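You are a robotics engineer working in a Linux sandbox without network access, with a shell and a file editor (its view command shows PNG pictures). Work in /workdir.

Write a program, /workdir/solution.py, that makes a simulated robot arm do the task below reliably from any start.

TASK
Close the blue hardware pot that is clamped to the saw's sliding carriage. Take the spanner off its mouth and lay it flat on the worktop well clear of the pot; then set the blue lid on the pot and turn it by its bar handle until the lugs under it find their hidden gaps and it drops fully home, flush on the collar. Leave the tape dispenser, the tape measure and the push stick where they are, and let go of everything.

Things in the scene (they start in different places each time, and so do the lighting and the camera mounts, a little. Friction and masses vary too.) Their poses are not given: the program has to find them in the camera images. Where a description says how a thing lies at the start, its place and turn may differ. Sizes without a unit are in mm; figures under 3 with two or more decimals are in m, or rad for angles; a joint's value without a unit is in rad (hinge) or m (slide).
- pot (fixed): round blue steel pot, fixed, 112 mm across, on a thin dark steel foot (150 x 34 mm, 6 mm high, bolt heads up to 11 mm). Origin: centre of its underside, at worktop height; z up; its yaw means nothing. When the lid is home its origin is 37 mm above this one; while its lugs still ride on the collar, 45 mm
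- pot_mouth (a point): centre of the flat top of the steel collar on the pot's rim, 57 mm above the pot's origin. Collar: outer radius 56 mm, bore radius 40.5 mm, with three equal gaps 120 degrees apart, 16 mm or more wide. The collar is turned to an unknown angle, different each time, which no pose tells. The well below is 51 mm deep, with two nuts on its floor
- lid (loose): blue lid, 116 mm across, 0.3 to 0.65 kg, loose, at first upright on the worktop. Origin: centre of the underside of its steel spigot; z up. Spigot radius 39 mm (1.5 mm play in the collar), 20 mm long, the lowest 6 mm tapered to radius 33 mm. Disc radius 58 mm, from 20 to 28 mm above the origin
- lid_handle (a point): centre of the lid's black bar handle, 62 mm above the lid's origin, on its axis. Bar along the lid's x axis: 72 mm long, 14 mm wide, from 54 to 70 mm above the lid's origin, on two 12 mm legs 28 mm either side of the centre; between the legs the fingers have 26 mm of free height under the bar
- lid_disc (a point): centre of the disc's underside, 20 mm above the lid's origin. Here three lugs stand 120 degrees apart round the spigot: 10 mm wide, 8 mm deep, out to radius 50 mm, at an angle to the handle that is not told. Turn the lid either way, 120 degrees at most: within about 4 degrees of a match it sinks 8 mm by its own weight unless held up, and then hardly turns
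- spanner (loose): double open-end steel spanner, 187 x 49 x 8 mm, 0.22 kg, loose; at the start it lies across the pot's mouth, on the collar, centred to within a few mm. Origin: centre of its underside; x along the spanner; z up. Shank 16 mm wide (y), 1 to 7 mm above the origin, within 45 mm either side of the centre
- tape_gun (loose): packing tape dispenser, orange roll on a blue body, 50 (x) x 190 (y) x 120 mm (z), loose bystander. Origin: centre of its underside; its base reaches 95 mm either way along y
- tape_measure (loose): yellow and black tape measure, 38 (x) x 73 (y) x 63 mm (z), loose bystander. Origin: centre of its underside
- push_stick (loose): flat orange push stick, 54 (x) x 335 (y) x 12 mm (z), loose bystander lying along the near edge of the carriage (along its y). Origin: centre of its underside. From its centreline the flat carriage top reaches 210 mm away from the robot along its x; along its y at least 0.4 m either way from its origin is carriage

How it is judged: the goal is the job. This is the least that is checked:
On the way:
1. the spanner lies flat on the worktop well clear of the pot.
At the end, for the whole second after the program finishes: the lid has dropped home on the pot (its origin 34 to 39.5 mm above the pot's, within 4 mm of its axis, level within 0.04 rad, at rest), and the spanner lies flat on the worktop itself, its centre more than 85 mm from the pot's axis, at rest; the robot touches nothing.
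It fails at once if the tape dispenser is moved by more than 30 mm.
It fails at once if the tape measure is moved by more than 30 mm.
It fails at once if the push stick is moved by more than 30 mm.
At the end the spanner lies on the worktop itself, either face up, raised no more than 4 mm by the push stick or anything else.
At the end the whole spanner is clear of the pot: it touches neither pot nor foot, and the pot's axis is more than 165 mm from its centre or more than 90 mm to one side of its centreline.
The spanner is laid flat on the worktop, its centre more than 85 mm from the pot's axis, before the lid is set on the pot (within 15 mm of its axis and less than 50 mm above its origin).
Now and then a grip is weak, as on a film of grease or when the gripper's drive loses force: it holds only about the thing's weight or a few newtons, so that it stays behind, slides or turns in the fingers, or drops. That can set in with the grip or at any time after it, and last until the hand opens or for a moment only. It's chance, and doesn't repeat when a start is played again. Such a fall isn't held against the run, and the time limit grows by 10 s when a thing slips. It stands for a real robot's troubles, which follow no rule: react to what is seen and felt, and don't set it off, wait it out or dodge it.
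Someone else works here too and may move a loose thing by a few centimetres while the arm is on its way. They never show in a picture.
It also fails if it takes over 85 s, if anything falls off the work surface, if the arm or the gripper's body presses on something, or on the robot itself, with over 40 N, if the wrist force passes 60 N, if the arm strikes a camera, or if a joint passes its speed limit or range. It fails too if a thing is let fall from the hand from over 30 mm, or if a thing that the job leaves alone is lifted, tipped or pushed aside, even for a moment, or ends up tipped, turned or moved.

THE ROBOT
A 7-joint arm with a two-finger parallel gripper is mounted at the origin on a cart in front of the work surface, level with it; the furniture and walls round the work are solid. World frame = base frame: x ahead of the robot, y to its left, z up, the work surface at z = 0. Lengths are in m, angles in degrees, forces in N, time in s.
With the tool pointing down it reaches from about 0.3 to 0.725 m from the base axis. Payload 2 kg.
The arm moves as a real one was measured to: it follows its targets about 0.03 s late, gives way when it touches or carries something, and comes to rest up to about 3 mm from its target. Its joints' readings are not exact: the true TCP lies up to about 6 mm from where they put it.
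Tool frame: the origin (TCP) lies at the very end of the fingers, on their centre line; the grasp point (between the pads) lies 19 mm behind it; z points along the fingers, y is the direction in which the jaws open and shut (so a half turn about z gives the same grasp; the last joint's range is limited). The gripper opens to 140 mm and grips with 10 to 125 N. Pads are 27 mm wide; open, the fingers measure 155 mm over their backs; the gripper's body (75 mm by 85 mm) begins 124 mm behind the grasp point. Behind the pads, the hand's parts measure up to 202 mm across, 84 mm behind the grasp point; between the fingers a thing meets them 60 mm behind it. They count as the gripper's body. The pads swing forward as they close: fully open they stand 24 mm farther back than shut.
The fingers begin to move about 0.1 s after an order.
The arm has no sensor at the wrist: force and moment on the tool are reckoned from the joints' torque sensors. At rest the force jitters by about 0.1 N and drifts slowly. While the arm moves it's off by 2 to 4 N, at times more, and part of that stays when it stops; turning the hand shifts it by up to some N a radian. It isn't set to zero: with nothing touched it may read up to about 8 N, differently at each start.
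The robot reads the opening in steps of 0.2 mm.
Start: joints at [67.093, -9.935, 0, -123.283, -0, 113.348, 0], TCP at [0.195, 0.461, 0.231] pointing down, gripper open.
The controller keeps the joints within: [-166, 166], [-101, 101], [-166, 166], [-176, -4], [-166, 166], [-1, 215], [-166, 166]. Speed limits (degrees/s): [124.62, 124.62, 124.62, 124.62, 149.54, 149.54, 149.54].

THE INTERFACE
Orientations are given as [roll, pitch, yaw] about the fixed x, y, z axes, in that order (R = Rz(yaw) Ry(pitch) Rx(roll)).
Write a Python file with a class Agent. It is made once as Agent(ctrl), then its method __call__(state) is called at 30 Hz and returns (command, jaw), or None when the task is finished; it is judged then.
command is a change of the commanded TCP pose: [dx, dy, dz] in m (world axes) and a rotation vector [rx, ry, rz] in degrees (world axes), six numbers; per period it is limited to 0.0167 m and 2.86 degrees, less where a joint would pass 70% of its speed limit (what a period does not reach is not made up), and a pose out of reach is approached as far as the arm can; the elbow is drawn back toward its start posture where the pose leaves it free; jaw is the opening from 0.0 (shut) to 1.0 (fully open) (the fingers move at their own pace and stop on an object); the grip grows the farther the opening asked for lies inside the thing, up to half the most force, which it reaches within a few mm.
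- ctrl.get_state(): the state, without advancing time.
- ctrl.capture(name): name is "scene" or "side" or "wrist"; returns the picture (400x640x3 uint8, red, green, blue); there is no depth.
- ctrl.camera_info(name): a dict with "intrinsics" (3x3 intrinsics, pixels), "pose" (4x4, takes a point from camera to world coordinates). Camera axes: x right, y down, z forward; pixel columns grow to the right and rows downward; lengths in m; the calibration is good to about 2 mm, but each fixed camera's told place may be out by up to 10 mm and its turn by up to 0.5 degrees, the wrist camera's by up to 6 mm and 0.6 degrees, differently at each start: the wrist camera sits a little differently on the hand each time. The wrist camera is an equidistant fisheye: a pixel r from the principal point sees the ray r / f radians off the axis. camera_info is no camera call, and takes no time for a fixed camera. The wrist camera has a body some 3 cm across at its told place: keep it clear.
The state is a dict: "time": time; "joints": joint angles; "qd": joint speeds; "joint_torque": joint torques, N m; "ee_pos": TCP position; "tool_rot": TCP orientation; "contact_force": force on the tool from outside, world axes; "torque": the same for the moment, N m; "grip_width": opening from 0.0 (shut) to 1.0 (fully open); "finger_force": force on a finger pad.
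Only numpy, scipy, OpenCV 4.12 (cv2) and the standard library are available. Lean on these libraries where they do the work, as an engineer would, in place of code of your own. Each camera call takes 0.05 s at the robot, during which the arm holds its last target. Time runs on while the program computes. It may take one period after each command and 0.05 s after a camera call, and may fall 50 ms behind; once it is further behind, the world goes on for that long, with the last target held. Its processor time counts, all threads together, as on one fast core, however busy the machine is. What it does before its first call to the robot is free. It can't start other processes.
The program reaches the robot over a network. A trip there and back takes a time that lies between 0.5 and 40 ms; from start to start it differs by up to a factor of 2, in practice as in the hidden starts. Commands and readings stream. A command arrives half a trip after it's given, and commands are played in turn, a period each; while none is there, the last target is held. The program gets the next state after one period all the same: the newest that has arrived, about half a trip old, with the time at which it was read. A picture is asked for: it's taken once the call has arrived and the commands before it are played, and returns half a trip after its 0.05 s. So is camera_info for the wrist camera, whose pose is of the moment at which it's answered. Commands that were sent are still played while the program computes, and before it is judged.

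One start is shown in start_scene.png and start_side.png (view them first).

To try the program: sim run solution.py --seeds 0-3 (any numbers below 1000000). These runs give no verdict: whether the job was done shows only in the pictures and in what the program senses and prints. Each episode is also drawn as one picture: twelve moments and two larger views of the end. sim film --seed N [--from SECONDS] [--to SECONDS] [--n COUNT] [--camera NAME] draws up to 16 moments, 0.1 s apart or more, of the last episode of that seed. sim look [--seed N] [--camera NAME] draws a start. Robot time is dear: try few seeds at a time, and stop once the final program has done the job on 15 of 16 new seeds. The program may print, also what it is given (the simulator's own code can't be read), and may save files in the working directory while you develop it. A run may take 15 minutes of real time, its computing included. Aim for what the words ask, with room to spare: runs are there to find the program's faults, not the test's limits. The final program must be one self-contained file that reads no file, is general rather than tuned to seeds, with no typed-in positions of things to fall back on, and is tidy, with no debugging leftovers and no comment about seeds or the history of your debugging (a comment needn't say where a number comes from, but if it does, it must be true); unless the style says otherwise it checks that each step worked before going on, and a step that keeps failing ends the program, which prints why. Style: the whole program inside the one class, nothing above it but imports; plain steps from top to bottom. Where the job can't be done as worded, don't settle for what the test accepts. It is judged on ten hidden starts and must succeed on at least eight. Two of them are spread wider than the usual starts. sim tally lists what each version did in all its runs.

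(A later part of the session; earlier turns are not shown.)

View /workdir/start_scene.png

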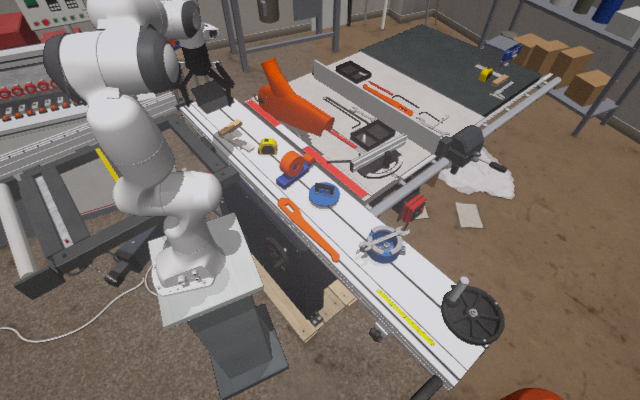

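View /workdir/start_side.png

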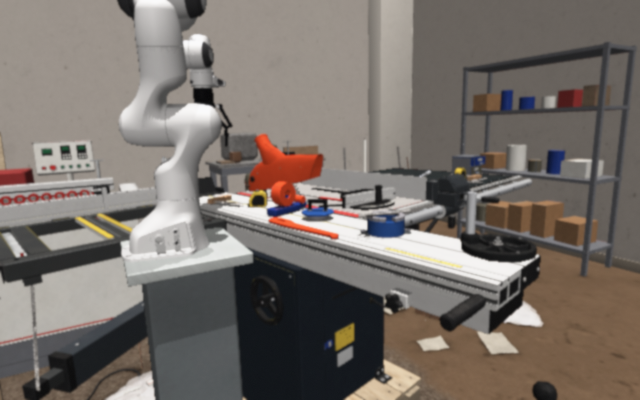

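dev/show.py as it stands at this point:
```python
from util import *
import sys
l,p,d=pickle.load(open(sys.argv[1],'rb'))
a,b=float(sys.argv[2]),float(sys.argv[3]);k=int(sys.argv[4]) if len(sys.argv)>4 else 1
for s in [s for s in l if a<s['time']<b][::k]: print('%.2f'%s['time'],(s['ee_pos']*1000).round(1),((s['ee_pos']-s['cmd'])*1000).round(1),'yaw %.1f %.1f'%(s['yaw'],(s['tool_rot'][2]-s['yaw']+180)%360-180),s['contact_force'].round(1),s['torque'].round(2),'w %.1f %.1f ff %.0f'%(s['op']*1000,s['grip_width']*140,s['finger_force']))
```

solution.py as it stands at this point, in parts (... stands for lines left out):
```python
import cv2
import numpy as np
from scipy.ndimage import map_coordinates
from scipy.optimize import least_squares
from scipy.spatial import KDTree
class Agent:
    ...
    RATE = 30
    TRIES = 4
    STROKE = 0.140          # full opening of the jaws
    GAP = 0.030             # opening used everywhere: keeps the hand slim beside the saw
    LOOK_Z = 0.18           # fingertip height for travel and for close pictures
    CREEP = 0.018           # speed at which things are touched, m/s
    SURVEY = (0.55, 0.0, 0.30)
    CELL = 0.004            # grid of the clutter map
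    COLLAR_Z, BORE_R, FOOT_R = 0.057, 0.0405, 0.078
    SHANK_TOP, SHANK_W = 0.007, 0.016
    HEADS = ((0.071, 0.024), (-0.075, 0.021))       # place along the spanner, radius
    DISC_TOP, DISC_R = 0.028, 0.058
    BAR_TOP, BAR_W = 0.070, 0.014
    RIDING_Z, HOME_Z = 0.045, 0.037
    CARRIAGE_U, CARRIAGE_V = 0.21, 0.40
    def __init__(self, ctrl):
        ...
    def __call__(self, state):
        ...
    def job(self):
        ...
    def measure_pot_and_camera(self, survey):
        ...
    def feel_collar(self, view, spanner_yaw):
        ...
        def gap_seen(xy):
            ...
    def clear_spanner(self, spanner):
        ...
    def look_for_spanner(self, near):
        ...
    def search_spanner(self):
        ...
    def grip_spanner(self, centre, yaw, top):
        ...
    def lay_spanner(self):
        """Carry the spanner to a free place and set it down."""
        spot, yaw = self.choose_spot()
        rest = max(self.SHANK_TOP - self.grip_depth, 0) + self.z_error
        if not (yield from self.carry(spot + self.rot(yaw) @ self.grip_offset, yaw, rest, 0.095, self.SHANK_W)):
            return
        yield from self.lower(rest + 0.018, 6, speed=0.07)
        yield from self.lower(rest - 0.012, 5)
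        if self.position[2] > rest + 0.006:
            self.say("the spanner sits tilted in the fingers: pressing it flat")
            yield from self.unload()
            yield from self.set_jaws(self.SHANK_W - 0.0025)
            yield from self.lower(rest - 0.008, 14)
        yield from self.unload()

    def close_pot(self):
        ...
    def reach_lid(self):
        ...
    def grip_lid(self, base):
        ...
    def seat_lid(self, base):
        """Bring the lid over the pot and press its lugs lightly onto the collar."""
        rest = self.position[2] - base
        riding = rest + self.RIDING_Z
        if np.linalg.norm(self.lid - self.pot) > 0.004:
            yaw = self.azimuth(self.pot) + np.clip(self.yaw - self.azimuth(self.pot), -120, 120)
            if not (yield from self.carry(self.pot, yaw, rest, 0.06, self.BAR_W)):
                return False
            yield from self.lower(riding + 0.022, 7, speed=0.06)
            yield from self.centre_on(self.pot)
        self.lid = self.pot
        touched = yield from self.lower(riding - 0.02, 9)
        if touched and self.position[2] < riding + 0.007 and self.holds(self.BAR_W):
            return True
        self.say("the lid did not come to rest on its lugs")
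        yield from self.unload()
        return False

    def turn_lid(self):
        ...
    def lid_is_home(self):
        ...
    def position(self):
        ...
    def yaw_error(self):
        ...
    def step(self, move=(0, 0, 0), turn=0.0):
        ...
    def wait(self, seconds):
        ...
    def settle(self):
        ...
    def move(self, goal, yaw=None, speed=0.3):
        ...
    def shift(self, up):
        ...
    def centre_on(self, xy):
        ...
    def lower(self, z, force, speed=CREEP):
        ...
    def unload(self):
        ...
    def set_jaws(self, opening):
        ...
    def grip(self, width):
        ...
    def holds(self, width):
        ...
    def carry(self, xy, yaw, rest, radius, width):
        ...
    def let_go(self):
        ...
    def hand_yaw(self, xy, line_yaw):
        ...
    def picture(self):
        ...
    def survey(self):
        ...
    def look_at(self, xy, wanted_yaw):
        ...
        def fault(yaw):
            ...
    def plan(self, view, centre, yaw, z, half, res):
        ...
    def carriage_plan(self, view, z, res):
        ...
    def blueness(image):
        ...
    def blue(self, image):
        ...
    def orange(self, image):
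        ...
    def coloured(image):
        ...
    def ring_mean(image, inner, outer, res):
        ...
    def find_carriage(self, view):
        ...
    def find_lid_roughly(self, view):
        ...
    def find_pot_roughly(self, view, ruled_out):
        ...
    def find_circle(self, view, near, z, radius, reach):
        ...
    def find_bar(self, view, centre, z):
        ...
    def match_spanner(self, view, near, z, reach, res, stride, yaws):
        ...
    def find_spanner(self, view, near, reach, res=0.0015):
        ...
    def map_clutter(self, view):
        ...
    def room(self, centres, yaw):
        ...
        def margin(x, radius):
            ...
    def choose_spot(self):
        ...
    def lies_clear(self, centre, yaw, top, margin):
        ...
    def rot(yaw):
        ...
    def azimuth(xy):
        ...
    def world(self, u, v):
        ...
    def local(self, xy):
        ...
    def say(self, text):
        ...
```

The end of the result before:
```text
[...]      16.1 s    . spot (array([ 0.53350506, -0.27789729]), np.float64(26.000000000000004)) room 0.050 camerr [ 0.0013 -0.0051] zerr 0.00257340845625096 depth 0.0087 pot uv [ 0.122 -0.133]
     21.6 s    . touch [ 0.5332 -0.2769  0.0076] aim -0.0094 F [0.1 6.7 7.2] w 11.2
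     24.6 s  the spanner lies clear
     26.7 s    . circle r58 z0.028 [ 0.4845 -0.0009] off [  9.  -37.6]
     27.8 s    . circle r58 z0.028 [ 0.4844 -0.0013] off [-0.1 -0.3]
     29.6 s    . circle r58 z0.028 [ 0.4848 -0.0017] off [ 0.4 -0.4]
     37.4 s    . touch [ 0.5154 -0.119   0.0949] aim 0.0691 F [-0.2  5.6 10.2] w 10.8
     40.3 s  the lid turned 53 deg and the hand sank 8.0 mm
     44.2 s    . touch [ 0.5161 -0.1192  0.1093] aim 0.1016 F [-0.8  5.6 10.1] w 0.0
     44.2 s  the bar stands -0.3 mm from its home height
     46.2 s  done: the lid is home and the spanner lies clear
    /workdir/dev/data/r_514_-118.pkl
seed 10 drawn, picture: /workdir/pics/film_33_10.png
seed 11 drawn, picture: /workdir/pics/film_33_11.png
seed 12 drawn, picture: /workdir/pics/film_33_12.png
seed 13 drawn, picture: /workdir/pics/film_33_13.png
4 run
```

```bash
cd /workdir/dev; python3 show.py data/r_514_-118.pkl 30.5 38 3; python3 show.py data/r_514_-118.pkl 15.2 17.5 3;  python3 show.py data/r_514_-118.pkl 20.5 22 3
```

```text
30.52 [483.4  -0.5  64.5] [-0.9  0.8  3.1] yaw -45.1 -0.0 [3.1 5.8 0.9] [ 0.21  0.14 -0.93] w 30.0 30.1 ff 0
30.62 [483.4  -0.4  59.4] [-0.9  0.9  3. ] yaw -45.1 -0.0 [3.7 4.8 2.3] [ 0.35  0.28 -0.89] w 30.0 30.1 ff 0
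30.73 [483.4  -0.2  54.3] [-0.9  1.   2.8] yaw -45.1 -0.0 [3.4 4.5 2.4] [ 0.37  0.3  -0.82] w 30.0 30.1 ff 0
30.82 [483.4  -0.2  49.6] [-0.8  1.   1.9] yaw -45.1 -0.0 [4.7 5.7 1.5] [ 0.3   0.24 -1.07] w 30.0 30.1 ff 0
30.93 [483.6  -0.2  46.4] [-0.7  1.   1.4] yaw -45.1 -0.0 [4.1 4.7 1. ] [ 0.23  0.18 -0.91] w 30.0 30.1 ff 0
31.02 [483.7  -0.3  44.4] [-0.6  1.   0.9] yaw -45.1 -0.0 [3.5 5.  1.8] [ 0.33  0.27 -0.91] w 30.0 30.1 ff 0
31.12 [483.7  -0.2  43.8] [-0.6  1.   0.2] yaw -45.1 -0.0 [3.6 5.2 2.5] [ 0.38  0.32 -0.93] w 30.0 30.1 ff 0
31.23 [483.8  -0.2  43.8] [-0.5  1.   0.2] yaw -45.1 -0.0 [4.  5.  2.1] [ 0.35  0.28 -0.93] w 21.0 30.1 ff 0
31.32 [483.8  -0.3  43.8] [-0.5  1.   0.2] yaw -45.1 -0.0 [4.  4.6 2.1] [ 0.34  0.25 -0.9 ] w 12.0 22.3 ff 0
31.43 [483.8  -0.3  43.8] [-0.5  0.9  0.2] yaw -45.1 -0.0 [1.  5.3 7.7] [ 0.64  0.87 -0.81] w 3.0 13.5 ff 11
31.52 [484.1  -0.4  44.1] [-0.2  0.9  0.5] yaw -45.1 -0.0 [2.7 5.  2.3] [ 0.29  0.29 -0.84] w 0.0 11.6 ff 61
31.62 [484.1  -0.4  44.1] [-0.2  0.9  0.5] yaw -45.1 -0.0 [2.8 5.1 2.2] [ 0.31  0.27 -0.84] w 0.0 11.6 ff 61
31.73 [484.1  -0.4  44.1] [-0.2  0.9  0.5] yaw -45.1 -0.0 [2.9 5.1 2.2] [ 0.33  0.27 -0.88] w 0.0 11.6 ff 61
31.82 [484.1  -0.4  44.1] [-0.2  0.9 -0. ] yaw -45.1 -0.0 [3.1 5.  2.4] [ 0.34  0.28 -0.89] w 0.0 11.6 ff 61
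31.93 [484.2  -0.4  44.2] [-0.1  0.9 -3.9] yaw -45.1 -0.0 [ 3.1  5.3 -1.6] [ 0.34  0.27 -0.87] w 0.0 11.6 ff 61
32.02 [484.   -0.4  47. ] [-0.3  0.9 -9.8] yaw -45.1 -0.0 [ 3.4  4.1 -5.6] [ 0.11  0.1  -0.8 ] w 0.0 11.6 ff 61
32.12 [484.8  -0.6  58.7] [  0.5   0.7 -11.7] yaw -45.1 -0.0 [ 3.3  6.  -6.2] [-0.06 -0.1  -0.95] w 0.0 11.6 ff 60
32.23 [485.3  -0.8  77.1] [  1.    0.5 -11. ] yaw -45.1 -0.0 [ 4.5  5.3 -3.5] [ 0.17  0.08 -1.02] w 0.0 10.8 ff 66
32.33 [484.8  -0.9  97. ] [ 0.6  0.4 -9.7] yaw -45.1 0.0 [ 3.3  6.5 -2.9] [ 0.19  0.1  -1.02] w 0.0 10.8 ff 66
32.42 [484.7  -1.  115.2] [ 0.4  0.2 -6.6] yaw -45.1 0.0 [ 4.4  4.3 -3. ] [ 0.06 -0.04 -0.92] w 0.0 10.8 ff 66
32.52 [484.4  -1.2 128.2] [ 0.1  0.1 -4. ] yaw -45.1 -0.0 [ 4.6  5.6 -2.3] [ 0.11  0.01 -1.06] w 0.0 10.8 ff 66
32.62 [484.1  -1.2 134.9] [-0.1  0.1 -2.8] yaw -45.1 -0.0 [ 4.1  4.7 -2.5] [ 0.14  0.06 -0.92] w 0.0 10.8 ff 66
32.73 [484.1  -1.2 137.3] [-0.2  0.1 -1.8] yaw -45.1 -0.0 [ 3.5  6.2 -1.6] [ 0.26  0.16 -1.02] w 0.0 10.8 ff 66
32.83 [483.9  -1.2 137.2] [-0.3  0.1 -1.8] yaw -45.1 -0.0 [ 4.2  5.7 -3.2] [ 0.17  0.09 -1.03] w 0.0 10.8 ff 66
32.92 [483.9  -1.2 137.2] [-0.4  0.1 -1.8] yaw -45.1 -0.0 [ 4.1  5.8 -2.7] [ 0.22  0.14 -1.01] w 0.0 10.8 ff 66
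33.02 [483.9  -1.1 137.2] [-0.4  0.3 -1.9] yaw -45.1 -0.0 [ 4.1  5.7 -2.7] [ 0.21  0.11 -1.04] w 0.0 10.8 ff 66
33.12 [483.9  -1.6 137.2] [-1.   2.3 -1.8] yaw -45.1 -0.1 [ 3.9  6.9 -2.8] [ 0.3   0.12 -1.07] w 0.0 10.8 ff 66
33.23 [484.1  -4.8 137.3] [-2.7  6.2 -1.8] yaw -45.1 -0.1 [ 2.9  7.4 -2.4] [ 0.44  0.24 -0.98] w 0.0 10.8 ff 66
33.33 [486.2 -13.7 137.5] [-3.7  9.  -1.6] yaw -45.1 -0.2 [ 3.   7.5 -2.1] [ 0.51  0.26 -0.98] w 0.0 10.8 ff 66
33.42 [490.5 -29.3 137.4] [-3.7  9.9 -1.7] yaw -45.1 -0.2 [ 2.4  6.6 -2.8] [ 0.34  0.16 -0.86] w 0.0 10.8 ff 66
33.52 [495.6 -49.  137. ] [-4.  11.1 -2.1] yaw -45.1 -0.2 [ 3.3  6.  -4.4] [ 0.14 -0.02 -0.9 ] w 0.0 10.8 ff 66
33.62 [501.3 -71.6 136.9] [-3.7  9.4 -2.2] yaw -45.1 -0.3 [ 3.3  6.1 -3. ] [ 0.16  0.1  -0.98] w 0.0 10.8 ff 66
33.73 [506.6 -92.6 136.9] [-2.7  4.9 -2.2] yaw -45.1 -0.3 [ 3.6  4.8 -2.7] [-0.06  0.08 -1.  ] w 0.0 10.8 ff 66
33.83 [ 510.3 -106.5  136.7] [-2.   2.8 -2.3] yaw -45.1 -0.2 [ 3.6  4.7 -3.3] [-0.07  0.02 -0.98] w 0.0 10.8 ff 66
33.92 [ 512.7 -114.2  136.8] [-1.4  2.1 -2.3] yaw -45.1 -0.2 [ 3.   6.7 -3. ] [ 0.09  0.05 -1.03] w 0.0 10.8 ff 66
34.02 [ 513.9 -118.5  137. ] [-0.9  0.2 -2.1] yaw -45.1 -0.1 [ 3.3  5.5 -2.4] [ 0.11  0.11 -0.95] w 0.0 10.8 ff 66
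34.12 [ 513.9 -119.5  137. ] [-0.9 -0.6 -2. ] yaw -45.1 -0.1 [ 3.8  6.3 -2.9] [ 0.12  0.09 -1.1 ] w 0.0 10.8 ff 66
34.23 [ 514.  -118.6  137. ] [-0.8  0.3 -2.1] yaw -45.1 -0.0 [ 3.5  7.6 -3.2] [ 0.2   0.09 -1.13] w 0.0 10.8 ff 66
34.33 [ 514.1 -118.3  137. ] [-0.8  0.6 -2. ] yaw -45.1 -0.0 [ 3.4  7.4 -2.7] [ 0.25  0.12 -1.09] w 0.0 10.8 ff 66
34.42 [ 514.  -118.8  137. ] [-0.9  0.1 -2. ] yaw -45.1 -0.1 [ 2.6  7.  -2.3] [ 0.22  0.17 -1.04] w 0.0 10.8 ff 66
34.52 [ 514.  -118.8  137. ] [-0.9  0.1 -1.1] yaw -45.1 -0.1 [ 2.2  6.8 -2.7] [ 0.19  0.13 -0.96] w 0.0 10.8 ff 66
34.62 [ 513.6 -118.5  136.2] [-1.2  0.4  0.6] yaw -45.1 -0.0 [ 3.7  6.  -1.7] [ 0.26  0.12 -0.96] w 0.0 10.8 ff 66
34.73 [ 512.9 -118.3  133. ] [-2.   0.5  1.4] yaw -45.1 -0.1 [ 2.6  6.9 -1.8] [ 0.25  0.2  -0.99] w 0.0 10.8 ff 66
34.83 [ 513.1 -118.5  127.8] [-1.8  0.3  1.7] yaw -45.1 -0.1 [ 4.3  6.1 -2.7] [ 0.16  0.05 -1.12] w 0.0 10.8 ff 66
34.92 [ 513.  -118.5  121.4] [-1.8  0.4  0.9] yaw -45.1 -0.1 [ 3.7  5.8 -0.9] [ 0.4   0.32 -1.02] w 0.0 10.8 ff 66
35.02 [ 513.  -118.5  115.7] [-1.8  0.4 -0.5] yaw -45.1 -0.1 [ 3.5  6.  -3.9] [ 0.15  0.05 -1.  ] w 0.0 10.8 ff 66
35.12 [ 513.3 -118.5  112.5] [-1.6  0.4 -0.8] yaw -45.1 -0.1 [ 3.9  6.2 -2.1] [ 0.31  0.19 -1.05] w 0.0 10.8 ff 66
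35.23 [ 513.3 -118.6  110.6] [-1.6  0.3 -0.5] yaw -45.1 -0.1 [ 4.2  5.4 -1.9] [ 0.28  0.2  -0.99] w 0.0 10.8 ff 66
35.33 [ 513.2 -118.5  109.3] [-1.7  0.4 -1.8] yaw -45.1 -0.1 [ 3.4  5.  -2. ] [ 0.31  0.25 -0.9 ] w 0.0 10.8 ff 66
35.42 [ 513.4 -118.5  109.2] [-1.5  0.4 -1.8] yaw -45.1 -0.1 [ 3.7  5.  -2. ] [ 0.3   0.21 -0.93] w 0.0 10.8 ff 66
35.52 [ 513.4 -118.5  109.2] [-1.5  0.4 -1.8] yaw -45.1 -0.1 [ 3.9  5.4 -1.4] [ 0.34  0.23 -0.97] w 0.0 10.8 ff 66
35.62 [ 513.4 -118.5  109.3] [-2.3  0.6 -1.8] yaw -45.1 -0.1 [ 3.7  5.5 -1.3] [ 0.35  0.28 -0.98] w 0.0 10.8 ff 66
35.73 [ 514.  -118.6  109.6] [-2.4  0.6 -1.5] yaw -45.1 -0.1 [ 4.1  6.3 -2.1] [ 0.28  0.19 -1.09] w 0.0 10.8 ff 66
35.83 [ 514.7 -118.8  109.6] [-1.7  0.4 -1.5] yaw -45.1 -0.1 [ 3.9  5.7 -1.8] [ 0.28  0.17 -0.99] w 0.0 10.8 ff 66
35.92 [ 514.6 -118.8  109.4] [-1.7  0.4 -1.7] yaw -45.1 -0.1 [ 3.8  5.4 -2.1] [ 0.29  0.2  -0.95] w 0.0 10.8 ff 66
36.02 [ 514.6 -118.8  109.4] [-1.7  0.5 -1.4] yaw -45.1 -0.1 [ 3.9  5.  -2.1] [ 0.27  0.19 -0.93] w 0.0 10.8 ff 66
36.12 [ 514.6 -118.7  109.2] [-1.8  0.5 -0.9] yaw -45.1 -0.1 [ 4.3  4.9 -1.7] [ 0.3   0.22 -0.95] w 0.0 10.8 ff 66
36.23 [ 514.5 -118.7  108.4] [-1.9  0.5 -0.5] yaw -45.1 -0.1 [ 4.6  6.2 -2.5] [ 0.21  0.15 -1.12] w 0.0 10.8 ff 66
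36.33 [ 514.8 -118.8  106.9] [-1.5  0.4 -0.2] yaw -45.1 -0.1 [ 4.6  5.6 -2.1] [ 0.23  0.14 -1.06] w 0.0 10.8 ff 66
36.42 [ 514.8 -118.8  105. ] [-1.5  0.4 -0.4] yaw -45.1 -0.1 [ 4.   5.6 -2.9] [ 0.18  0.09 -1.01] w 0.0 10.8 ff 66
36.52 [ 514.7 -118.8  103. ] [-1.6  0.4 -0.5] yaw -45.1 -0.1 [ 4.6  5.7 -3. ] [ 0.2   0.11 -1.07] w 0.0 10.8 ff 66
36.62 [ 514.7 -118.9  101.3] [-1.6  0.4 -0.4] yaw -45.1 -0.1 [ 3.9  4.9 -2.6] [ 0.24  0.13 -0.91] w 0.0 10.8 ff 66
36.73 [ 514.7 -118.9   99.6] [-1.6  0.4 -0.4] yaw -45.1 -0.1 [ 2.5  4.8 -2. ] [ 0.27  0.19 -0.77] w 0.0 10.8 ff 66
36.83 [ 514.7 -118.8   97.8] [-1.6  0.4 -0.4] yaw -45.1 -0.1 [ 3.7  5.8 -1.2] [ 0.38  0.28 -1.01] w 0.0 10.8 ff 66
36.92 [ 514.7 -118.8   95.9] [-1.6  0.4 -0.4] yaw -45.1 -0.1 [ 3.8  5.5 -3. ] [ 0.19  0.1  -0.96] w 0.0 10.8 ff 66
37.02 [ 515.2 -118.9   95.2] [-1.1  0.3  0.6] yaw -45.1 -0.1 [2.6 5.1 0.3] [ 0.33  0.2  -0.8 ] w 0.0 10.8 ff 66
37.12 [ 515.4 -119.    95. ] [-0.9  0.2  2.3] yaw -45.1 -0.1 [1.4 5.3 4.6] [ 0.47  0.56 -0.79] w 0.0 10.8 ff 66
37.23 [ 515.4 -119.    94.9] [-1.   0.3  4. ] yaw -45.1 -0.1 [0.3 5.5 8.2] [ 0.52  0.86 -0.79] w 0.0 10.8 ff 67
37.33 [ 515.4 -119.    94.9] [-1.   0.3  4.5] yaw -45.1 -0.1 [-0.4  5.6 10.1] [ 0.54  1.01 -0.78] w 0.0 10.8 ff 67
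37.42 [ 515.4 -118.9   94.9] [-1.   0.3  4.5] yaw -44.8 -0.3 [0.2 5.5 9.5] [ 0.47  0.92 -0.89] w 0.0 10.8 ff 67
37.52 [ 515.5 -118.9   94.9] [-0.9  0.4  4.5] yaw -43.6 -0.7 [1.2 6.2 9.6] [ 0.41  0.93 -1.11] w 0.0 10.8 ff 67
37.62 [ 515.5 -118.8   94.9] [-0.9  0.4  4.5] yaw -41.5 -1.0 [0.3 5.9 9.7] [ 0.32  1.04 -1.07] w 0.0 10.8 ff 67
37.73 [ 515.5 -118.9   94.9] [-0.9  0.4  4.5] yaw -38.6 -1.2 [0.2 5.7 8.6] [ 0.11  0.95 -1.06] w 0.0 10.8 ff 67
37.83 [ 515.5 -118.9   94.9] [-0.8  0.3  4.5] yaw -35.6 -1.2 [-0.4  4.7  9. ] [ 0.14  0.93 -0.87] w 0.0 10.8 ff 67
37.92 [ 515.6 -119.    94.8] [-0.7  0.2  4.5] yaw -32.6 -1.2 [0.7 5.7 8.4] [ 0.01  0.82 -1.09] w 0.0 10.8 ff 67
15.22 [ 516.4 -114.2   61.6] [-0.2  1.   1.6] yaw 26.0 -0.1 [1.3 6.7 1.5] [-0.06  0.24 -0.81] w 30.0 30.1 ff 0
15.32 [ 516.4 -114.2   59.8] [-0.2  1.   1.6] yaw 26.0 -0.1 [0.9 5.4 1.4] [-0.05  0.23 -0.66] w 30.0 30.1 ff 0
15.42 [ 516.4 -114.2   58. ] [-0.1  1.   1. ] yaw 26.0 -0.1 [0.9 5.6 1.8] [-0.1   0.32 -0.66] w 30.0 30.1 ff 0
15.52 [ 516.5 -114.3   57.2] [-0.1  0.9  0.2] yaw 26.0 -0.1 [0.5 5.9 1.8] [-0.1   0.31 -0.75] w 27.0 30.1 ff 0
15.62 [ 516.5 -114.3   57.3] [0.  0.9 0.3] yaw 26.0 -0.1 [0.4 5.1 1.9] [-0.1   0.27 -0.66] w 18.0 28.2 ff 0
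15.72 [ 516.6 -114.4   57.3] [0.1 0.8 0.3] yaw 26.0 -0.1 [1.6 5.1 2. ] [-0.22  0.13 -0.68] w 9.0 19.4 ff 0
15.82 [ 516.9 -114.6   57.7] [0.4 0.6 0.6] yaw 26.0 -0.1 [0.3 5.5 5.3] [-0.04  0.67 -0.67] w 0.0 12.4 ff 62
15.92 [ 517.  -114.6   57.7] [0.5 0.6 0.7] yaw 26.0 -0.1 [1.3 5.9 2.4] [-0.11  0.21 -0.72] w 0.0 12.4 ff 62
16.02 [ 517.  -114.6   57.7] [0.5 0.6 0.7] yaw 26.0 -0.1 [1.4 5.8 2.3] [-0.14  0.19 -0.72] w 0.0 12.4 ff 62
16.12 [ 517.  -114.6   57.7] [0.5 0.7 0.7] yaw 26.0 -0.1 [1.2 5.6 2.3] [-0.14  0.19 -0.71] w 0.0 12.4 ff 62
16.22 [ 517.  -114.6   57.7] [ 0.5  0.6 -0.6] yaw 26.0 -0.1 [1.1 5.8 2. ] [-0.13  0.2  -0.72] w 0.0 12.4 ff 62
16.32 [ 517.2 -114.6   58.3] [ 0.6  0.6 -5.6] yaw 26.0 -0.1 [ 1.   5.4 -2.1] [-0.06  0.21 -0.64] w 0.0 12.4 ff 61
16.42 [ 517.5 -114.5   63.8] [ 0.9  0.7 -8.1] yaw 26.0 -0.1 [ 0.6  4.6 -2.8] [-0.02  0.16 -0.57] w 0.0 12.4 ff 61
16.52 [ 517.9 -114.6   74.9] [ 1.3  0.6 -5.1] yaw 26.0 -0.1 [ 0.3  4.8 -3.1] [ 0.1  -0.16 -0.63] w 0.0 12.4 ff 61
16.62 [ 517.4 -114.4   84.5] [ 0.8  0.8 -3.6] yaw 26.0 -0.1 [ 0.4  5.9 -1.8] [ 0.05  0.01 -0.76] w 0.0 12.4 ff 61
16.72 [ 517.1 -114.3   91. ] [ 0.6  0.9 -3.9] yaw 26.0 -0.1 [ 0.6  5.2 -2.1] [ 0.05  0.03 -0.64] w 0.0 12.4 ff 61
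16.82 [ 517.3 -114.4   95.9] [ 0.8  0.8 -1.5] yaw 26.0 -0.1 [ 0.6  6.3 -2.1] [ 0.09 -0.09 -0.83] w 0.0 12.4 ff 61
16.92 [ 517.1 -114.4   97.3] [ 0.5  0.9 -0.3] yaw 26.0 -0.1 [ 1.2  5.3 -2.1] [ 0.02  0.02 -0.66] w 0.0 12.4 ff 61
17.02 [ 516.6 -114.2   96.8] [ 0.   1.  -0.7] yaw 26.0 -0.1 [ 1.6  4.5 -1.9] [ 0.01  0.09 -0.5 ] w 0.0 12.4 ff 61
17.12 [ 516.5 -114.2   96.8] [-0.   1.  -0.8] yaw 26.0 -0.1 [ 1.7  4.6 -2. ] [ 0.01  0.05 -0.52] w 0.0 12.4 ff 61
17.22 [ 516.5 -114.3   96.8] [-0.2  2.2 -0.8] yaw 26.0 -0.1 [ 1.4  5.4 -1.8] [ 0.06  0.07 -0.58] w 0.0 12.4 ff 61
17.32 [ 516.2 -116.4   96.8] [-1.1  5.8 -0.8] yaw 26.0 -0.1 [ 0.3  7.8 -0.9] [ 0.12  0.25 -0.83] w 0.0 12.4 ff 61
17.42 [ 517.  -124.3   97. ] [-1.4  8.5 -0.6] yaw 26.0 -0.1 [ 0.4  7.4 -0.9] [ 0.21  0.21 -0.74] w 0.0 12.4 ff 61
20.52 [ 533.3 -276.9   19.5] [-0.2  1.  -0.6] yaw 26.0 0.0 [ 1.4  5.1 -0.2] [-0.1   0.28 -0.58] w 0.0 11.2 ff 67
20.62 [ 533.2 -276.8   19.4] [-0.3  1.1  0.3] yaw 26.0 0.0 [ 1.3  5.  -0.2] [-0.1   0.28 -0.56] w 0.0 11.2 ff 67
20.72 [ 533.1 -276.7   18.6] [-0.4  1.2  0.8] yaw 26.0 0.0 [ 1.4  4.3 -0.6] [-0.05  0.21 -0.47] w 0.0 11.2 ff 67
20.82 [ 533.  -276.7   16.7] [-0.5  1.2  0.7] yaw 26.0 -0.0 [ 0.7  4.7 -0.9] [-0.05  0.21 -0.58] w 0.0 11.2 ff 67
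20.92 [ 533.1 -276.8   14.6] [-0.4  1.1  0.3] yaw 26.0 -0.0 [ 0.9  4.6 -0.5] [-0.1   0.28 -0.55] w 0.0 11.2 ff 67
21.02 [ 533.1 -276.8   12.8] [-0.4  1.1  0.3] yaw 26.0 -0.0 [ 0.5  4.9 -0.7] [-0.07  0.23 -0.62] w 0.0 11.2 ff 67
21.12 [ 533.1 -276.8   11.2] [-0.4  1.1  0.5] yaw 26.0 -0.0 [0.4 5.8 0. ] [-0.12  0.34 -0.75] w 0.0 11.2 ff 67
21.22 [ 533.1 -276.8    9.4] [-0.4  1.1  0.5] yaw 26.0 -0.0 [ 0.3  6.1 -0.2] [-0.09  0.3  -0.78] w 0.0 11.2 ff 67
21.32 [ 533.2 -276.8    7.8] [-0.4  1.1  0.7] yaw 26.0 -0.0 [1.1 6.2 3.7] [-0.15  0.68 -0.69] w 0.0 11.2 ff 67
21.42 [ 533.2 -276.9    7.7] [-0.3  1.   2.4] yaw 26.0 -0.0 [0.4 6.5 5.4] [-0.09  0.79 -0.78] w 0.0 11.2 ff 67
21.52 [ 533.2 -276.9    7.6] [-0.3  1.   3. ] yaw 26.0 -0.0 [0.1 6.8 7.2] [-0.01  0.89 -0.76] w 0.0 11.2 ff 67
21.62 [ 533.2 -276.9    7.6] [-0.3  1.   1.8] yaw 26.0 -0.0 [0.1 6.8 7.3] [ 0.    0.93 -0.76] w 0.0 11.2 ff 67
21.72 [ 533.3 -277.     7.7] [-0.2  0.9  0.1] yaw 26.0 -0.0 [0.2 6.5 4.8] [-0.08  0.79 -0.75] w 0.0 11.2 ff 67
21.82 [ 533.4 -277.     7.8] [-0.1  0.9 -0.4] yaw 26.0 -0.0 [0.9 6.3 3.3] [-0.14  0.65 -0.74] w 0.0 11.2 ff 67
21.92 [ 533.4 -277.     7.7] [-0.2  0.9 -0.4] yaw 26.0 -0.0 [0.8 6.2 3.3] [-0.16  0.67 -0.75] w 6.0 11.2 ff 67
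```

```bash
cd /workdir; sed -i 's/self.position\[2\] < riding + 0.007/self.position[2] < riding + 0.009/; s/self.position\[2\] > rest + 0.006/self.position[2] > rest + 0.008/' solution.py; cat solution.py; awk 'length>120' solution.py
```

```text
import cv2
import numpy as np
from scipy.ndimage import map_coordinates
from scipy.optimize import least_squares
from scipy.spatial import KDTree


class Agent:
    """Takes the spanner off the pot, lays it down, sets the lid on and turns it home.

    job() is a generator that yields one command per period. The hand always points
    down, so its pose is a position and a yaw. Lengths are in m, angles in degrees.
    "u" runs across the carriage from the push stick's centreline, "v" along it.
    """

    RATE = 30
    TRIES = 4
    STROKE = 0.140          # full opening of the jaws
    GAP = 0.030             # opening used everywhere: keeps the hand slim beside the saw
    LOOK_Z = 0.18           # fingertip height for travel and for close pictures
    CREEP = 0.018           # speed at which things are touched, m/s
    SURVEY = (0.55, 0.0, 0.30)
    CELL = 0.004            # grid of the clutter map

    COLLAR_Z, BORE_R, FOOT_R = 0.057, 0.0405, 0.078
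    SHANK_TOP, SHANK_W = 0.007, 0.016
    HEADS = ((0.071, 0.024), (-0.075, 0.021))       # place along the spanner, radius
    DISC_TOP, DISC_R = 0.028, 0.058
    BAR_TOP, BAR_W = 0.070, 0.014
    RIDING_Z, HOME_Z = 0.045, 0.037
    CARRIAGE_U, CARRIAGE_V = 0.21, 0.40

    def __init__(self, ctrl):
        cv2.setNumThreads(1)
        self.ctrl = ctrl
        self.state = ctrl.get_state()
        self.target = np.array(self.state["ee_pos"], float)
        self.yaw = float(self.state["tool_rot"][2])
        self.opening = self.state["grip_width"] * self.STROKE
        self.opening_goal = self.GAP
        camera = ctrl.camera_info("wrist")
        self.intrinsics = np.array(camera["intrinsics"])
        self.camera_xy = (np.array(camera["pose"])[:2, 3] - self.target[:2]) @ self.rot(self.yaw)
        self.camera_error = np.zeros(2)     # true minus told place, in the hand's frame
        self.z_error = 0.0                  # read minus true fingertip height at the pot
        self.origin = self.carriage_yaw = None              # the carriage's frame
        self.pot = self.lid = self.bar_yaw = None
        self.cells = self.to_clutter = self.dispenser = None
        self.last_touched = None            # where the thing being moved was last felt
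        self.grip_offset = self.grip_depth = None           # how the spanner sits in the fingers
        self.steps = self.job()

    def __call__(self, state):
        self.state = state
        try:
            return next(self.steps, None)
        except RuntimeError as why:
            print(f"Stopped: {why}")
            return None

    # ------------------------------------------------------------------ the job

    def job(self):
        view = yield from self.survey()
        self.find_carriage(view)
        self.find_lid_roughly(view)
        self.map_clutter(view)
        view = yield from self.measure_pot_and_camera(view)
        spanner = self.find_spanner(view, self.pot, (0.02, 0.02))
        yield from self.feel_collar(view, spanner[1] if spanner else self.yaw)
        place = yield from self.clear_spanner(spanner)
        tries = yield from self.close_pot()
        if tries > 1:       # a dropped lid may have knocked the spanner
            spanner = yield from self.look_for_spanner(place)
            if spanner is None or np.linalg.norm(spanner[0] - place) > 0.008:
                yield from self.clear_spanner(spanner)
        self.say("done: the lid is home and the spanner lies clear")

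    def measure_pot_and_camera(self, survey):
        """See the bore from two sides; the difference is the camera's mounting error."""
        ruled_out = [self.lid]
        for _ in range(self.TRIES):
            guess = self.pot = self.find_pot_roughly(survey, ruled_out)
            seen = []
            for side in (-75, 75):
                view = yield from self.look_at(self.pot, self.carriage_yaw + side)
                centre = self.find_circle(view, self.pot, self.COLLAR_Z, self.BORE_R, 0.045)
                if centre is not None:
                    self.pot = centre
                    seen.append((centre, self.rot(self.yaw)))
            if not seen:
                ruled_out.append(guess)
            if len(seen) == 2:
                (first, first_rot), (second, second_rot) = seen
                error = np.linalg.solve(first_rot - second_rot, second - first)
                if np.linalg.norm(error) < 0.015:
                    self.camera_error = error
                    self.pot = second + second_rot @ error
                    view[1][:2, 3] += second_rot @ error
                    return view
        raise RuntimeError("cannot measure the pot's mouth")

    def feel_collar(self, view, spanner_yaw):
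        """Touch the collar beside the spanner, away from the gaps, to learn the fingertips' true height."""
        def gap_seen(xy):
            return self.blue(self.plan(view, xy, spanner_yaw, self.COLLAR_Z, (0.02, 0.004), 0.001)[0]).mean()

        self.opening_goal = 0.0
        for xy in sorted((self.pot + self.rot(spanner_yaw) @ (0, side) for side in (-0.048, 0.048)), key=gap_seen):
            yield from self.move([*xy, self.COLLAR_Z + 0.016], self.hand_yaw(xy, spanner_yaw))
            touched = yield from self.lower(self.COLLAR_Z - 0.014, 5)
            self.z_error = self.position[2] - self.COLLAR_Z
            yield from self.shift(0.025)
            if touched and abs(self.z_error) < 0.009:
                return
        raise RuntimeError("cannot feel the collar where it was seen")

    def clear_spanner(self, spanner):
        """Move the spanner until it is seen lying clear of everything. Returns where."""
        for attempt in range(self.TRIES):
            margin = 0.01 if attempt < 2 else 0.0
            spanner = spanner or (yield from self.search_spanner())
            if spanner and not self.lies_clear(*spanner, margin):
                if (yield from self.grip_spanner(*spanner)):
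                    yield from self.lay_spanner()
                yield from self.let_go()
                spanner = yield from self.look_for_spanner(self.last_touched)
            if spanner and self.lies_clear(*spanner, margin if attempt == 0 else 0.0):
                self.say("the spanner lies clear")
                return spanner[0]
            self.say("the spanner is not seen lying clear")
        raise RuntimeError("cannot get the spanner onto the worktop")

    def look_for_spanner(self, near):
        for _ in range(2):
            view = yield from self.look_at(near, self.yaw)
            spanner = self.find_spanner(view, near, (0.07, 0.07))
            if spanner is None or np.linalg.norm(spanner[0] - near) < 0.03:
                break
            near = spanner[0]
        return spanner

    def search_spanner(self):
        view = yield from self.survey()
        self.find_lid_roughly(view)
        self.map_clutter(view)
        rough = self.find_spanner(view, self.world(0.1, 0), (0.12, 0.45), res=0.002)
        return rough and (yield from self.look_for_spanner(rough[0]))

    def grip_spanner(self, centre, yaw, top):
        """Feel the shank's top with shut fingers, then grip it at the fingertips."""
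        self.opening_goal = 0.0
        self.last_touched = centre
        on_pot, yaw = top > self.COLLAR_Z, self.hand_yaw(centre, yaw)
        self.grip_offset = np.zeros(2)
        if not on_pot and np.linalg.norm(centre - self.pot) < 0.11:     # keep the fingers off the foot
            self.grip_offset[0] = np.copysign(0.025, ((centre - self.pot) @ self.rot(yaw))[0])
        hold, top = centre + self.rot(yaw) @ self.grip_offset, top + self.z_error
        yield from self.move([*hold, top + 0.008 if on_pot else 0.13], yaw)
        if not on_pot:
            yield from self.lower(top + 0.01, 6, speed=0.07)
        yield from self.centre_on(hold)
        if not (yield from self.lower(top - 0.018, 5)):
            self.say("no spanner under the fingers")
            return False
        felt = self.position[2]
        yield from self.shift(0.008)
        yield from self.set_jaws(self.GAP)
        if (yield from self.lower(felt - 0.009, 5)):
            yield from self.unload()
        self.grip_depth = felt - self.position[2]
        return (yield from self.grip(self.SHANK_W))

    def lay_spanner(self):
        """Carry the spanner to a free place and set it down."""
        spot, yaw = self.choose_spot()
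        rest = max(self.SHANK_TOP - self.grip_depth, 0) + self.z_error
        if not (yield from self.carry(spot + self.rot(yaw) @ self.grip_offset, yaw, rest, 0.095, self.SHANK_W)):
            return
        yield from self.lower(rest + 0.018, 6, speed=0.07)
        yield from self.lower(rest - 0.012, 5)
        if self.position[2] > rest + 0.008:
            self.say("the spanner sits tilted in the fingers: pressing it flat")
            yield from self.unload()
            yield from self.set_jaws(self.SHANK_W - 0.0025)
            yield from self.lower(rest - 0.008, 14)
        yield from self.unload()

    def close_pot(self):
        """Set the lid on and turn it until it is felt to be home. Returns the number of tries."""
        for attempt in range(1, self.TRIES + 2):
            base = yield from self.reach_lid()
            home = ((yield from self.grip_lid(base))
                    and (yield from self.seat_lid(base))
                    and (yield from self.turn_lid())
                    and (yield from self.lid_is_home()))
            yield from self.let_go()
            if home:
                return attempt
            self.say("the lid is not home yet")
            self.lid = self.last_touched
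        raise RuntimeError("cannot get the lid home")

    def reach_lid(self):
        """Measure the lid from above and stop just over its bar. Returns its origin's height."""
        for _ in range(self.TRIES + 2):
            base = self.RIDING_Z if np.linalg.norm(self.lid - self.pot) < 0.085 else 0.0
            view = yield from self.look_at(self.lid, self.hand_yaw(self.lid, self.bar_yaw))
            centre = self.find_circle(view, self.lid, base + self.DISC_TOP, self.DISC_R, 0.07)
            if centre is None:
                self.find_lid_roughly((yield from self.survey()))
                continue
            off_centre, self.lid = np.linalg.norm(centre - self.lid), centre
            if off_centre > 0.02:
                continue
            bar, self.bar_yaw = self.find_bar(view, centre, base + self.BAR_TOP)
            if np.linalg.norm(bar - centre) < 0.004:    # level, so the rim tells the place best
                bar = centre
            yield from self.move([*bar, base + self.BAR_TOP + self.z_error + 0.018], self.hand_yaw(bar, self.bar_yaw))
            yield from self.centre_on(bar)
            now = self.find_circle((yield from self.picture()), centre, base + self.DISC_TOP, self.DISC_R, 0.06)
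            if now is None or np.linalg.norm(now - centre) < 0.008:
                return base
            self.say("the lid has been moved")
            self.lid = now
            yield from self.let_go()
        raise RuntimeError("cannot measure the lid")

    def grip_lid(self, base):
        self.last_touched = self.lid
        if (yield from self.lower(base + self.BAR_TOP + self.z_error - 0.029, 6, speed=0.05)):
            self.say("the fingers met something beside the lid's bar")
            return False
        return (yield from self.grip(self.BAR_W))

    def seat_lid(self, base):
        """Bring the lid over the pot and press its lugs lightly onto the collar."""
        rest = self.position[2] - base
        riding = rest + self.RIDING_Z
        if np.linalg.norm(self.lid - self.pot) > 0.004:
            yaw = self.azimuth(self.pot) + np.clip(self.yaw - self.azimuth(self.pot), -120, 120)
            if not (yield from self.carry(self.pot, yaw, rest, 0.06, self.BAR_W)):
                return False
            yield from self.lower(riding + 0.022, 7, speed=0.06)
            yield from self.centre_on(self.pot)
        self.lid = self.pot
        touched = yield from self.lower(riding - 0.02, 9)
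        if touched and self.position[2] < riding + 0.009 and self.holds(self.BAR_W):
            return True
        self.say("the lid did not come to rest on its lugs")
        yield from self.unload()
        return False

    def turn_lid(self):
        """Turn the pressed lid, following it down, until its lugs stop it. Returns whether they did."""
        way = 1 if self.yaw < self.azimuth(self.pot) else -1
        start_yaw, start_z, pressing_z = self.yaw, self.position[2], self.target[2]
        start_torque = self.state["torque"][2]
        stopped, speed = False, 0.0
        while abs(self.yaw - start_yaw) < 130 and not stopped:
            sinking = start_z - self.position[2] > 0.002
            goal_z = pressing_z - sinking * (self.RIDING_Z - self.HOME_Z)
            speed = min(speed + 3, 15 if sinking else 30)
            yield from self.step((0, 0, np.clip(goal_z - self.target[2], -0.0006, 0)), way * speed / self.RATE)
            stopped = way * (start_torque - self.state["torque"][2]) > 1.0 or not self.holds(self.BAR_W)
        yield from self.move([*self.target[:2], goal_z], self.yaw + self.yaw_error - 2 * way)
        self.say(f"the lid turned {abs(self.yaw - start_yaw):.0f} deg"
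                 f" and the hand sank {1000 * (start_z - self.position[2]):.1f} mm")
        self.bar_yaw = self.yaw
        yield from self.unload()
        return stopped

    def lid_is_home(self):
        """Let go of the lid and feel how high its bar stands: 8 mm higher while the lugs ride."""
        home = self.HOME_Z + self.BAR_TOP + self.z_error
        yield from self.set_jaws(self.GAP)
        yield from self.move([*self.target[:2], home + 0.02])
        yield from self.set_jaws(0.0)
        touched = yield from self.lower(home - 0.008, 5)
        above = self.position[2] - home
        self.say(f"the bar stands {1000 * above:+.1f} mm from its home height")
        yield from self.shift(0.01)
        return touched and above < 0.0025

    # ------------------------------------------------------------------ moving

    @property
    def position(self):
        return np.asarray(self.state["ee_pos"])

    @property
    def yaw_error(self):
        return (self.state["tool_rot"][2] - self.yaw + 180) % 360 - 180

    def step(self, move=(0, 0, 0), turn=0.0):
        self.target = self.target + move
        self.yaw += turn
        self.opening += np.clip(self.opening_goal - self.opening, -0.003, 0.003)
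        yield np.r_[move, 0, 0, turn], self.opening / self.STROKE

    def wait(self, seconds):
        for _ in range(round(seconds * self.RATE)):
            yield from self.step()

    def settle(self):
        """Come to rest in free air, and give up any motion that the controller did not play."""
        yield from self.wait(0.25)
        if np.linalg.norm(self.position - self.target) > 0.006 or abs(self.yaw_error) > 1:
            self.target, self.yaw = self.position.copy(), self.yaw + self.yaw_error
< truncated lines 310-378 >
...       room = self.dispenser.query(line)[0].min()
        z = rest + (0.095 if room > radius + 0.04 else 0.155)
        for goal, goal_yaw in (([*self.target[:2], z], None), ([*xy, z], yaw)):
            for command in self.move(goal, goal_yaw, speed=0.25):
                if self.holds(width):
                    self.last_touched = self.position[:2]
                yield command
            yield from self.settle()
            if not self.holds(width):
                self.say("the load has slipped out")
                return False
        return True

    def let_go(self):
        yield from self.set_jaws(self.GAP)
        yield from self.move([*self.target[:2], self.LOOK_Z])

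    def hand_yaw(self, xy, line_yaw):
        """The nearest yaw that lays the hand along a line, well within the wrist's range."""
        yaws = [line_yaw + 180 * k for k in range(-3, 4)]
        return min((yaw for yaw in yaws if abs(yaw - self.azimuth(xy)) <= 135), key=lambda yaw: abs(yaw - self.yaw))

    # ------------------------------------------------------------------ pictures

    def picture(self):
        yield from self.settle()
        image = self.ctrl.capture("wrist")
        pose = np.array(self.ctrl.camera_info("wrist")["pose"])
        pose[:2, 3] += self.rot(self.yaw) @ self.camera_error
        return image, pose

    def survey(self):
        yield from self.move(self.SURVEY, 0.0, speed=0.4)
        return (yield from self.picture())

    def look_at(self, xy, wanted_yaw):
        """Picture from straight above xy, the hand within reach and short of the blade guard."""
        def fault(yaw):
            hand = xy - self.rot(yaw) @ self.camera_xy
            excess = (max(abs(np.linalg.norm(hand) - 0.515) - 0.195, 0) + max(self.local(hand)[0] - 0.18, 0))
            return 1e4 * excess + abs(yaw - wanted_yaw)

        yaw = min(self.azimuth(xy) + np.arange(-150, 151, 2), key=fault)
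        yield from self.move([*(xy - self.rot(yaw) @ self.camera_xy), self.LOOK_Z], yaw)
        return (yield from self.picture())

    def plan(self, view, centre, yaw, z, half, res):
        """The fisheye picture redrawn on the level plane z, and each cell's world xy.

        Rows run along the direction yaw, columns square to it.
        """
        image, pose = view
        rows, columns = (np.arange(-round(h / res), round(h / res) + 1) * res for h in half)
        xy = np.stack(np.meshgrid(rows, columns, indexing="ij"), -1) @ self.rot(yaw).T + centre
        rays = ((np.dstack([xy, np.full(xy.shape[:2], z)]) - pose[:3, 3]) @ pose[:3, :3]).astype(np.float32)
        off_axis = np.hypot(rays[..., 0], rays[..., 1]) + 1e-9
        scale = self.intrinsics[0, 0] * np.arctan2(off_axis, rays[..., 2]) / off_axis
        pixels = (rays[..., :2] * scale[..., None] + self.intrinsics[:2, 2]).astype(np.float32)
        return cv2.remap(image.astype(np.float32), pixels, None, cv2.INTER_LINEAR,
                         borderMode=cv2.BORDER_REPLICATE), xy

    def carriage_plan(self, view, z, res):
        return self.plan(view, self.world(0.1, 0), self.carriage_yaw, z, (0.16, 0.5), res)

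    @staticmethod
    def blueness(image):
        red, _, blue = cv2.split(image)
        return (blue - red) / (blue + red + 20)

    def blue(self, image):
        return np.clip((self.blueness(image) - 0.05) / 0.08, 0, 1)

    def orange(self, image):
        red, green, blue = cv2.split(image)
        tint = (green - blue) / np.maximum(red - blue, 1)
        return ((self.blueness(image) < -0.25) & (tint > 0.1) & (tint < 0.65)).astype(np.float32)

    @staticmethod
    def coloured(image):
        red, green, blue = cv2.split(image)
        most, least = np.maximum(np.maximum(red, green), blue), np.minimum(np.minimum(red, green), blue)
        return (most - least) / (most + 20) > 0.22

    @staticmethod
    def ring_mean(image, inner, outer, res):
        n = int(outer / res) + 1
        radius = np.hypot(*np.mgrid[-n:n + 1, -n:n + 1]) * res
        ring = (radius >= inner) & (radius < outer)
        return cv2.filter2D(image, -1, ring / ring.sum())

    def find_carriage(self, view):
        """Its direction from its long edges and grooves, its origin from the push stick."""
        res, ahead = 0.002, np.array([0.45, 0.0])
        image, _ = self.plan(view, ahead, 0, 0.0, (0.2, 0.5), res)
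        edges = cv2.Canny(image.astype(np.uint8), 60, 150)
        lines = cv2.HoughLines(edges, 1, np.radians(0.25), 120)
        if lines is None:
            raise RuntimeError("cannot see the carriage")
        self.carriage_yaw = 90 - np.degrees(np.median(lines[:5, 0, 1]))
        image, xy = self.plan(view, ahead, self.carriage_yaw, 0.012, (0.22, 0.45), res)
        stick = np.pad(np.ones((25, 167), np.float32), 10)
        score = cv2.matchTemplate(self.orange(image), stick, cv2.TM_CCOEFF_NORMED)
        if score.max() < 0.45:
            raise RuntimeError("cannot see the push stick")
        row, column = np.argwhere(score > score.max() - 0.02).mean(0).round().astype(int)
        self.origin = xy[row + stick.shape[0] // 2, column + stick.shape[1] // 2]

    def find_lid_roughly(self, view):
        res = 0.003
        image, xy = self.carriage_plan(view, self.DISC_TOP, res)
        blue = self.blue(image)
        score = self.ring_mean(blue, 0.04, 0.056, res) - self.ring_mean(blue, 0.062, 0.072, res)
        if score.max() < 0.55:
            raise RuntimeError("cannot see the lid standing upright")
        self.lid = xy.reshape(-1, 2)[score.argmax()]
        _, self.bar_yaw = self.find_bar(view, self.lid, self.DISC_TOP)

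    def find_pot_roughly(self, view, ruled_out):
        """The bluest place left that has no orange roll on it."""
        res = 0.003
        image, xy = self.carriage_plan(view, 0.045, res)
        blue = self.blue(image) * (np.linalg.norm(xy[:, :, None] - ruled_out, axis=3).min(axis=2) > 0.07)
        score = self.ring_mean(blue, 0, 0.05, res) - 1.5 * self.ring_mean(self.orange(image), 0, 0.055, res)
        if score.max() < 0.1:
            raise RuntimeError("cannot see the pot")
        return xy.reshape(-1, 2)[score.argmax()]

    def find_circle(self, view, near, z, radius, reach):
        """Centre of a blue circle of about that radius within reach of near, or None."""
        image, xy = self.plan(view, near, 0, z, (reach + radius + 0.01,) * 2, 0.002)
        blue = self.blue(image)
        score = (self.ring_mean(blue, radius - 0.012, radius - 0.002, 0.002)
                 - self.ring_mean(blue, radius + 0.001, radius + 0.009, 0.002))
        score[np.linalg.norm(xy - near, axis=2) > reach] = -1
        centre = xy.reshape(-1, 2)[score.argmax()]

        res, n, rays = 0.0005, 160, 180
        image, _ = self.plan(view, centre, 0, z, (n * res,) * 2, res)
        polar = cv2.warpPolar(np.clip(self.blueness(image), 0, 0.3), (n, rays), (n, n), n, cv2.INTER_LINEAR)
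        fall = -np.gradient(cv2.GaussianBlur(polar, (0, 0), 1), axis=1)
        first = round((radius - 0.006) / res)
        fall = fall[:, first:first + 23]
        angles = np.linspace(0, 2 * np.pi, rays, endpoint=False)
        rim = centre + np.c_[np.sin(angles), np.cos(angles)] * (first + fall.argmax(1))[:, None] * res
        rim = rim[fall.max(1) > 0.008]
        if len(rim) < rays / 3:
            return None
        fit = least_squares(lambda c: np.linalg.norm(1000 * rim - c[:2], axis=1) - c[2],
                            1000 * np.r_[centre, radius], loss="cauchy", f_scale=0.4)
        return fit.x[:2] / 1000 if (abs(fit.fun) < 1).sum() > 0.4 * rays else None

    def find_bar(self, view, centre, z):
        """Middle and yaw of what is not blue on the lid."""
        image, xy = self.plan(view, centre, 0, z, (0.05, 0.05), 0.001)
        bar = xy[(self.blue(image) < 0.5) & (np.linalg.norm(xy - centre, axis=2) < 0.046)]
        if len(bar) < 50:
            raise RuntimeError("cannot see the lid's bar")
        along = np.linalg.eigh(np.cov(bar.T))[1][:, 1]
        return bar.mean(axis=0), self.azimuth(along)

    def match_spanner(self, view, near, z, reach, res, stride, yaws):
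        """Best fit of the spanner's outline to the picture's edges: score, centre, yaw, z."""
        along = np.linspace(-0.05, 0.044, 10)
        outline = [np.c_[np.tile(along, 2), np.repeat((-0.008, 0.008), 10), np.full(20, np.pi / 2)]]
        for x, radius in self.HEADS:
            angle = np.radians(np.linspace(65, 295, 20)) + (x < 0) * np.pi
            outline.append(np.c_[x + radius * np.cos(angle), radius * np.sin(angle), angle])
        outline = np.array(outline)

        # Edges as complex numbers at twice their angle, so that either contrast counts.
        n = round(0.1 / res)
        image, xy = self.plan(view, near, self.carriage_yaw, z, np.add(reach, n * res), res)
        down, across = np.gradient(cv2.GaussianBlur(np.log(image[..., 0] + 20), (0, 0), 0.0008 / res), res)
        edges = np.dstack([down ** 2 - across ** 2, 2 * down * across]) / (down ** 2 + across ** 2 + 64)[..., None]
        edges = cv2.GaussianBlur(edges.astype(np.float32), (0, 0), 0.5 * stride).view(np.complex64)[..., 0]
        shifted = np.lib.stride_tricks.sliding_window_view(edges, np.subtract(edges.shape, 2 * n))
        shifted, centres = shifted[:, :, ::stride, ::stride], xy[n:-n:stride, n:-n:stride].reshape(-1, 2)
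        possible = ~self.coloured(image) & ((z > self.COLLAR_Z) | (np.linalg.norm(xy - self.pot, axis=2) > 0.06))
        possible = possible[n:-n:stride, n:-n:stride]

        fits = []
        for yaw in yaws:
            turn = yaw - self.carriage_yaw
            cells = np.round(outline[..., :2] @ self.rot(turn).T / res).astype(int) + n
            normals = np.exp(-2j * (outline[..., 2] + np.radians(turn))).astype(np.complex64)
            parts = (shifted[cells[..., 0], cells[..., 1]] * normals[..., None, None]).real.mean(axis=1)
            score = possible * (parts.mean(axis=0) + parts.min(axis=0)) / 2
            fits.append((score.max(), centres[score.argmax()], yaw, z))
        return max(fits, key=lambda fit: fit[0])

    def find_spanner(self, view, near, reach, res=0.0015):
        """Centre, yaw and height of the shank's top, on the worktop or on the pot, or None."""
        places = [(near, self.SHANK_TOP, reach)]
        if (abs(self.local(self.pot) - self.local(near)) < np.add(reach, 0.05)).all():
            places.append((self.pot, self.SHANK_TOP + self.COLLAR_Z, (0.045, 0.045)))
        fits = []
        for middle, z, half in places:
            _, centre, yaw, _ = self.match_spanner(view, middle, z, half, res, 2, range(0, 360, 4))
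            yaws = [yaw + turn + end for turn in range(-3, 4) for end in (0, 180)]
            fits.append(self.match_spanner(view, centre, z, (0.007, 0.007), 0.001, 1, yaws))
        score, *spanner = max(fits, key=lambda fit: fit[0])
        return spanner if score > 0.33 else None

    # ------------------------------------------------------------------ free room

    def map_clutter(self, view):
        """Distance from each cell of the worktop to the nearest coloured thing, and to the dispenser."""
        image, self.cells = self.carriage_plan(view, 0.0, self.CELL)
        u = self.local(self.cells)[..., 0]
        orange = self.orange(image) > 0
        dark = image.max(axis=2) < 0.33 * np.percentile(image, 80)
        marked = (self.coloured(image) | dark).astype(np.uint8)
        solid = cv2.morphologyEx(marked, cv2.MORPH_OPEN, np.ones((5, 5))) > 0       # not grooves or the ruler
        clutter = (solid | orange | (self.blue(image) > 0.9)) & (u > -0.03) & (u < self.CARRIAGE_U)
        self.to_clutter = cv2.distanceTransform((~clutter).astype(np.uint8), cv2.DIST_L2, 5) * self.CELL
        roll = self.cells[clutter & orange & (u > 0.035)]
        camera = view[1][:3, 3]
        self.dispenser = KDTree(roll + (camera[:2] - roll) * 0.08 / camera[2])

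    def room(self, centres, yaw):
        """Free margin round a spanner at each of the centres; negative where it may not lie."""
        def margin(x, radius):
            xy = centres + self.rot(yaw) @ (x, 0)
            u, v = self.local(xy).T
            cell = (self.local(xy) - self.local(self.cells[0, 0])) / self.CELL
            return np.min([map_coordinates(self.to_clutter, cell.T, order=1) - radius,
                           np.linalg.norm(xy - self.pot, axis=1) - self.FOOT_R - radius,
                           np.linalg.norm(xy - self.lid, axis=1) - self.DISC_R - radius - 0.01,
                           2 * np.min([u + 0.02 - radius, self.CARRIAGE_U - u - radius,
                                       self.CARRIAGE_V - abs(v) - radius], axis=0) + 0.025], axis=0)

        to_pot = self.pot - centres
        from_pot = np.maximum(np.linalg.norm(to_pot, axis=1) - 0.17, abs(to_pot @ self.rot(yaw))[:, 1] - 0.095)
        shank = ((-0.035, 0.012), (0.0, 0.022), (0.035, 0.012))     # the middle takes the fingers too
        return np.min([from_pot] + [margin(*part) for part in self.HEADS + shank], axis=0)

    def choose_spot(self):
        """The roomiest place for the spanner and the hand, preferring a short way and a small turn."""
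        spots = self.cells[::2, ::2].reshape(-1, 2)
        u = self.local(spots)[:, 0]
        spots = spots[(abs(np.linalg.norm(spots, axis=1) - 0.51) < 0.17) & (u > 0.02) & (u < 0.17)]
        way = np.linalg.norm(spots - self.target[:2], axis=1)
        options = []
        for turn in range(-90, 90, 10):
            yaw = self.yaw + turn
            room = self.room(spots, yaw)
            for side in (-0.05, 0.05):
                free = room > 0
                knuckles = spots[free] + self.rot(yaw) @ (0, side)
                room[free] = np.minimum(room[free], self.dispenser.query(knuckles)[0] - 0.025)
            score = np.minimum(room, 0.05) - 0.03 * way - 5e-5 * abs(turn)
            best = score.argmax()
            options.append((score[best], room[best], yaw, spots[best]))
        _, room, yaw, spot = max(options, key=lambda option: option[0])
        if room < 0.003:
            raise RuntimeError("no room for the spanner on the carriage")
        return spot, self.hand_yaw(spot, yaw)

    def lies_clear(self, centre, yaw, top, margin):
        """Whether a spanner seen there is on the bare worktop, well away from the pot."""
        return top < self.COLLAR_Z and self.room(centre[None], yaw)[0] > margin

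    # ------------------------------------------------------------------ small helpers

    @staticmethod
    def rot(yaw):
        c, s = np.cos(np.radians(yaw)), np.sin(np.radians(yaw))
        return np.array([[c, -s], [s, c]])

    @staticmethod
    def azimuth(xy):
        return np.degrees(np.arctan2(xy[1], xy[0]))

    def world(self, u, v):
        return self.origin + self.rot(self.carriage_yaw) @ (u, v)

    def local(self, xy):
        return (xy - self.origin) @ self.rot(self.carriage_yaw)

    def say(self, text):
        print(f"{self.state['time']:5.1f} s  {text}")
```

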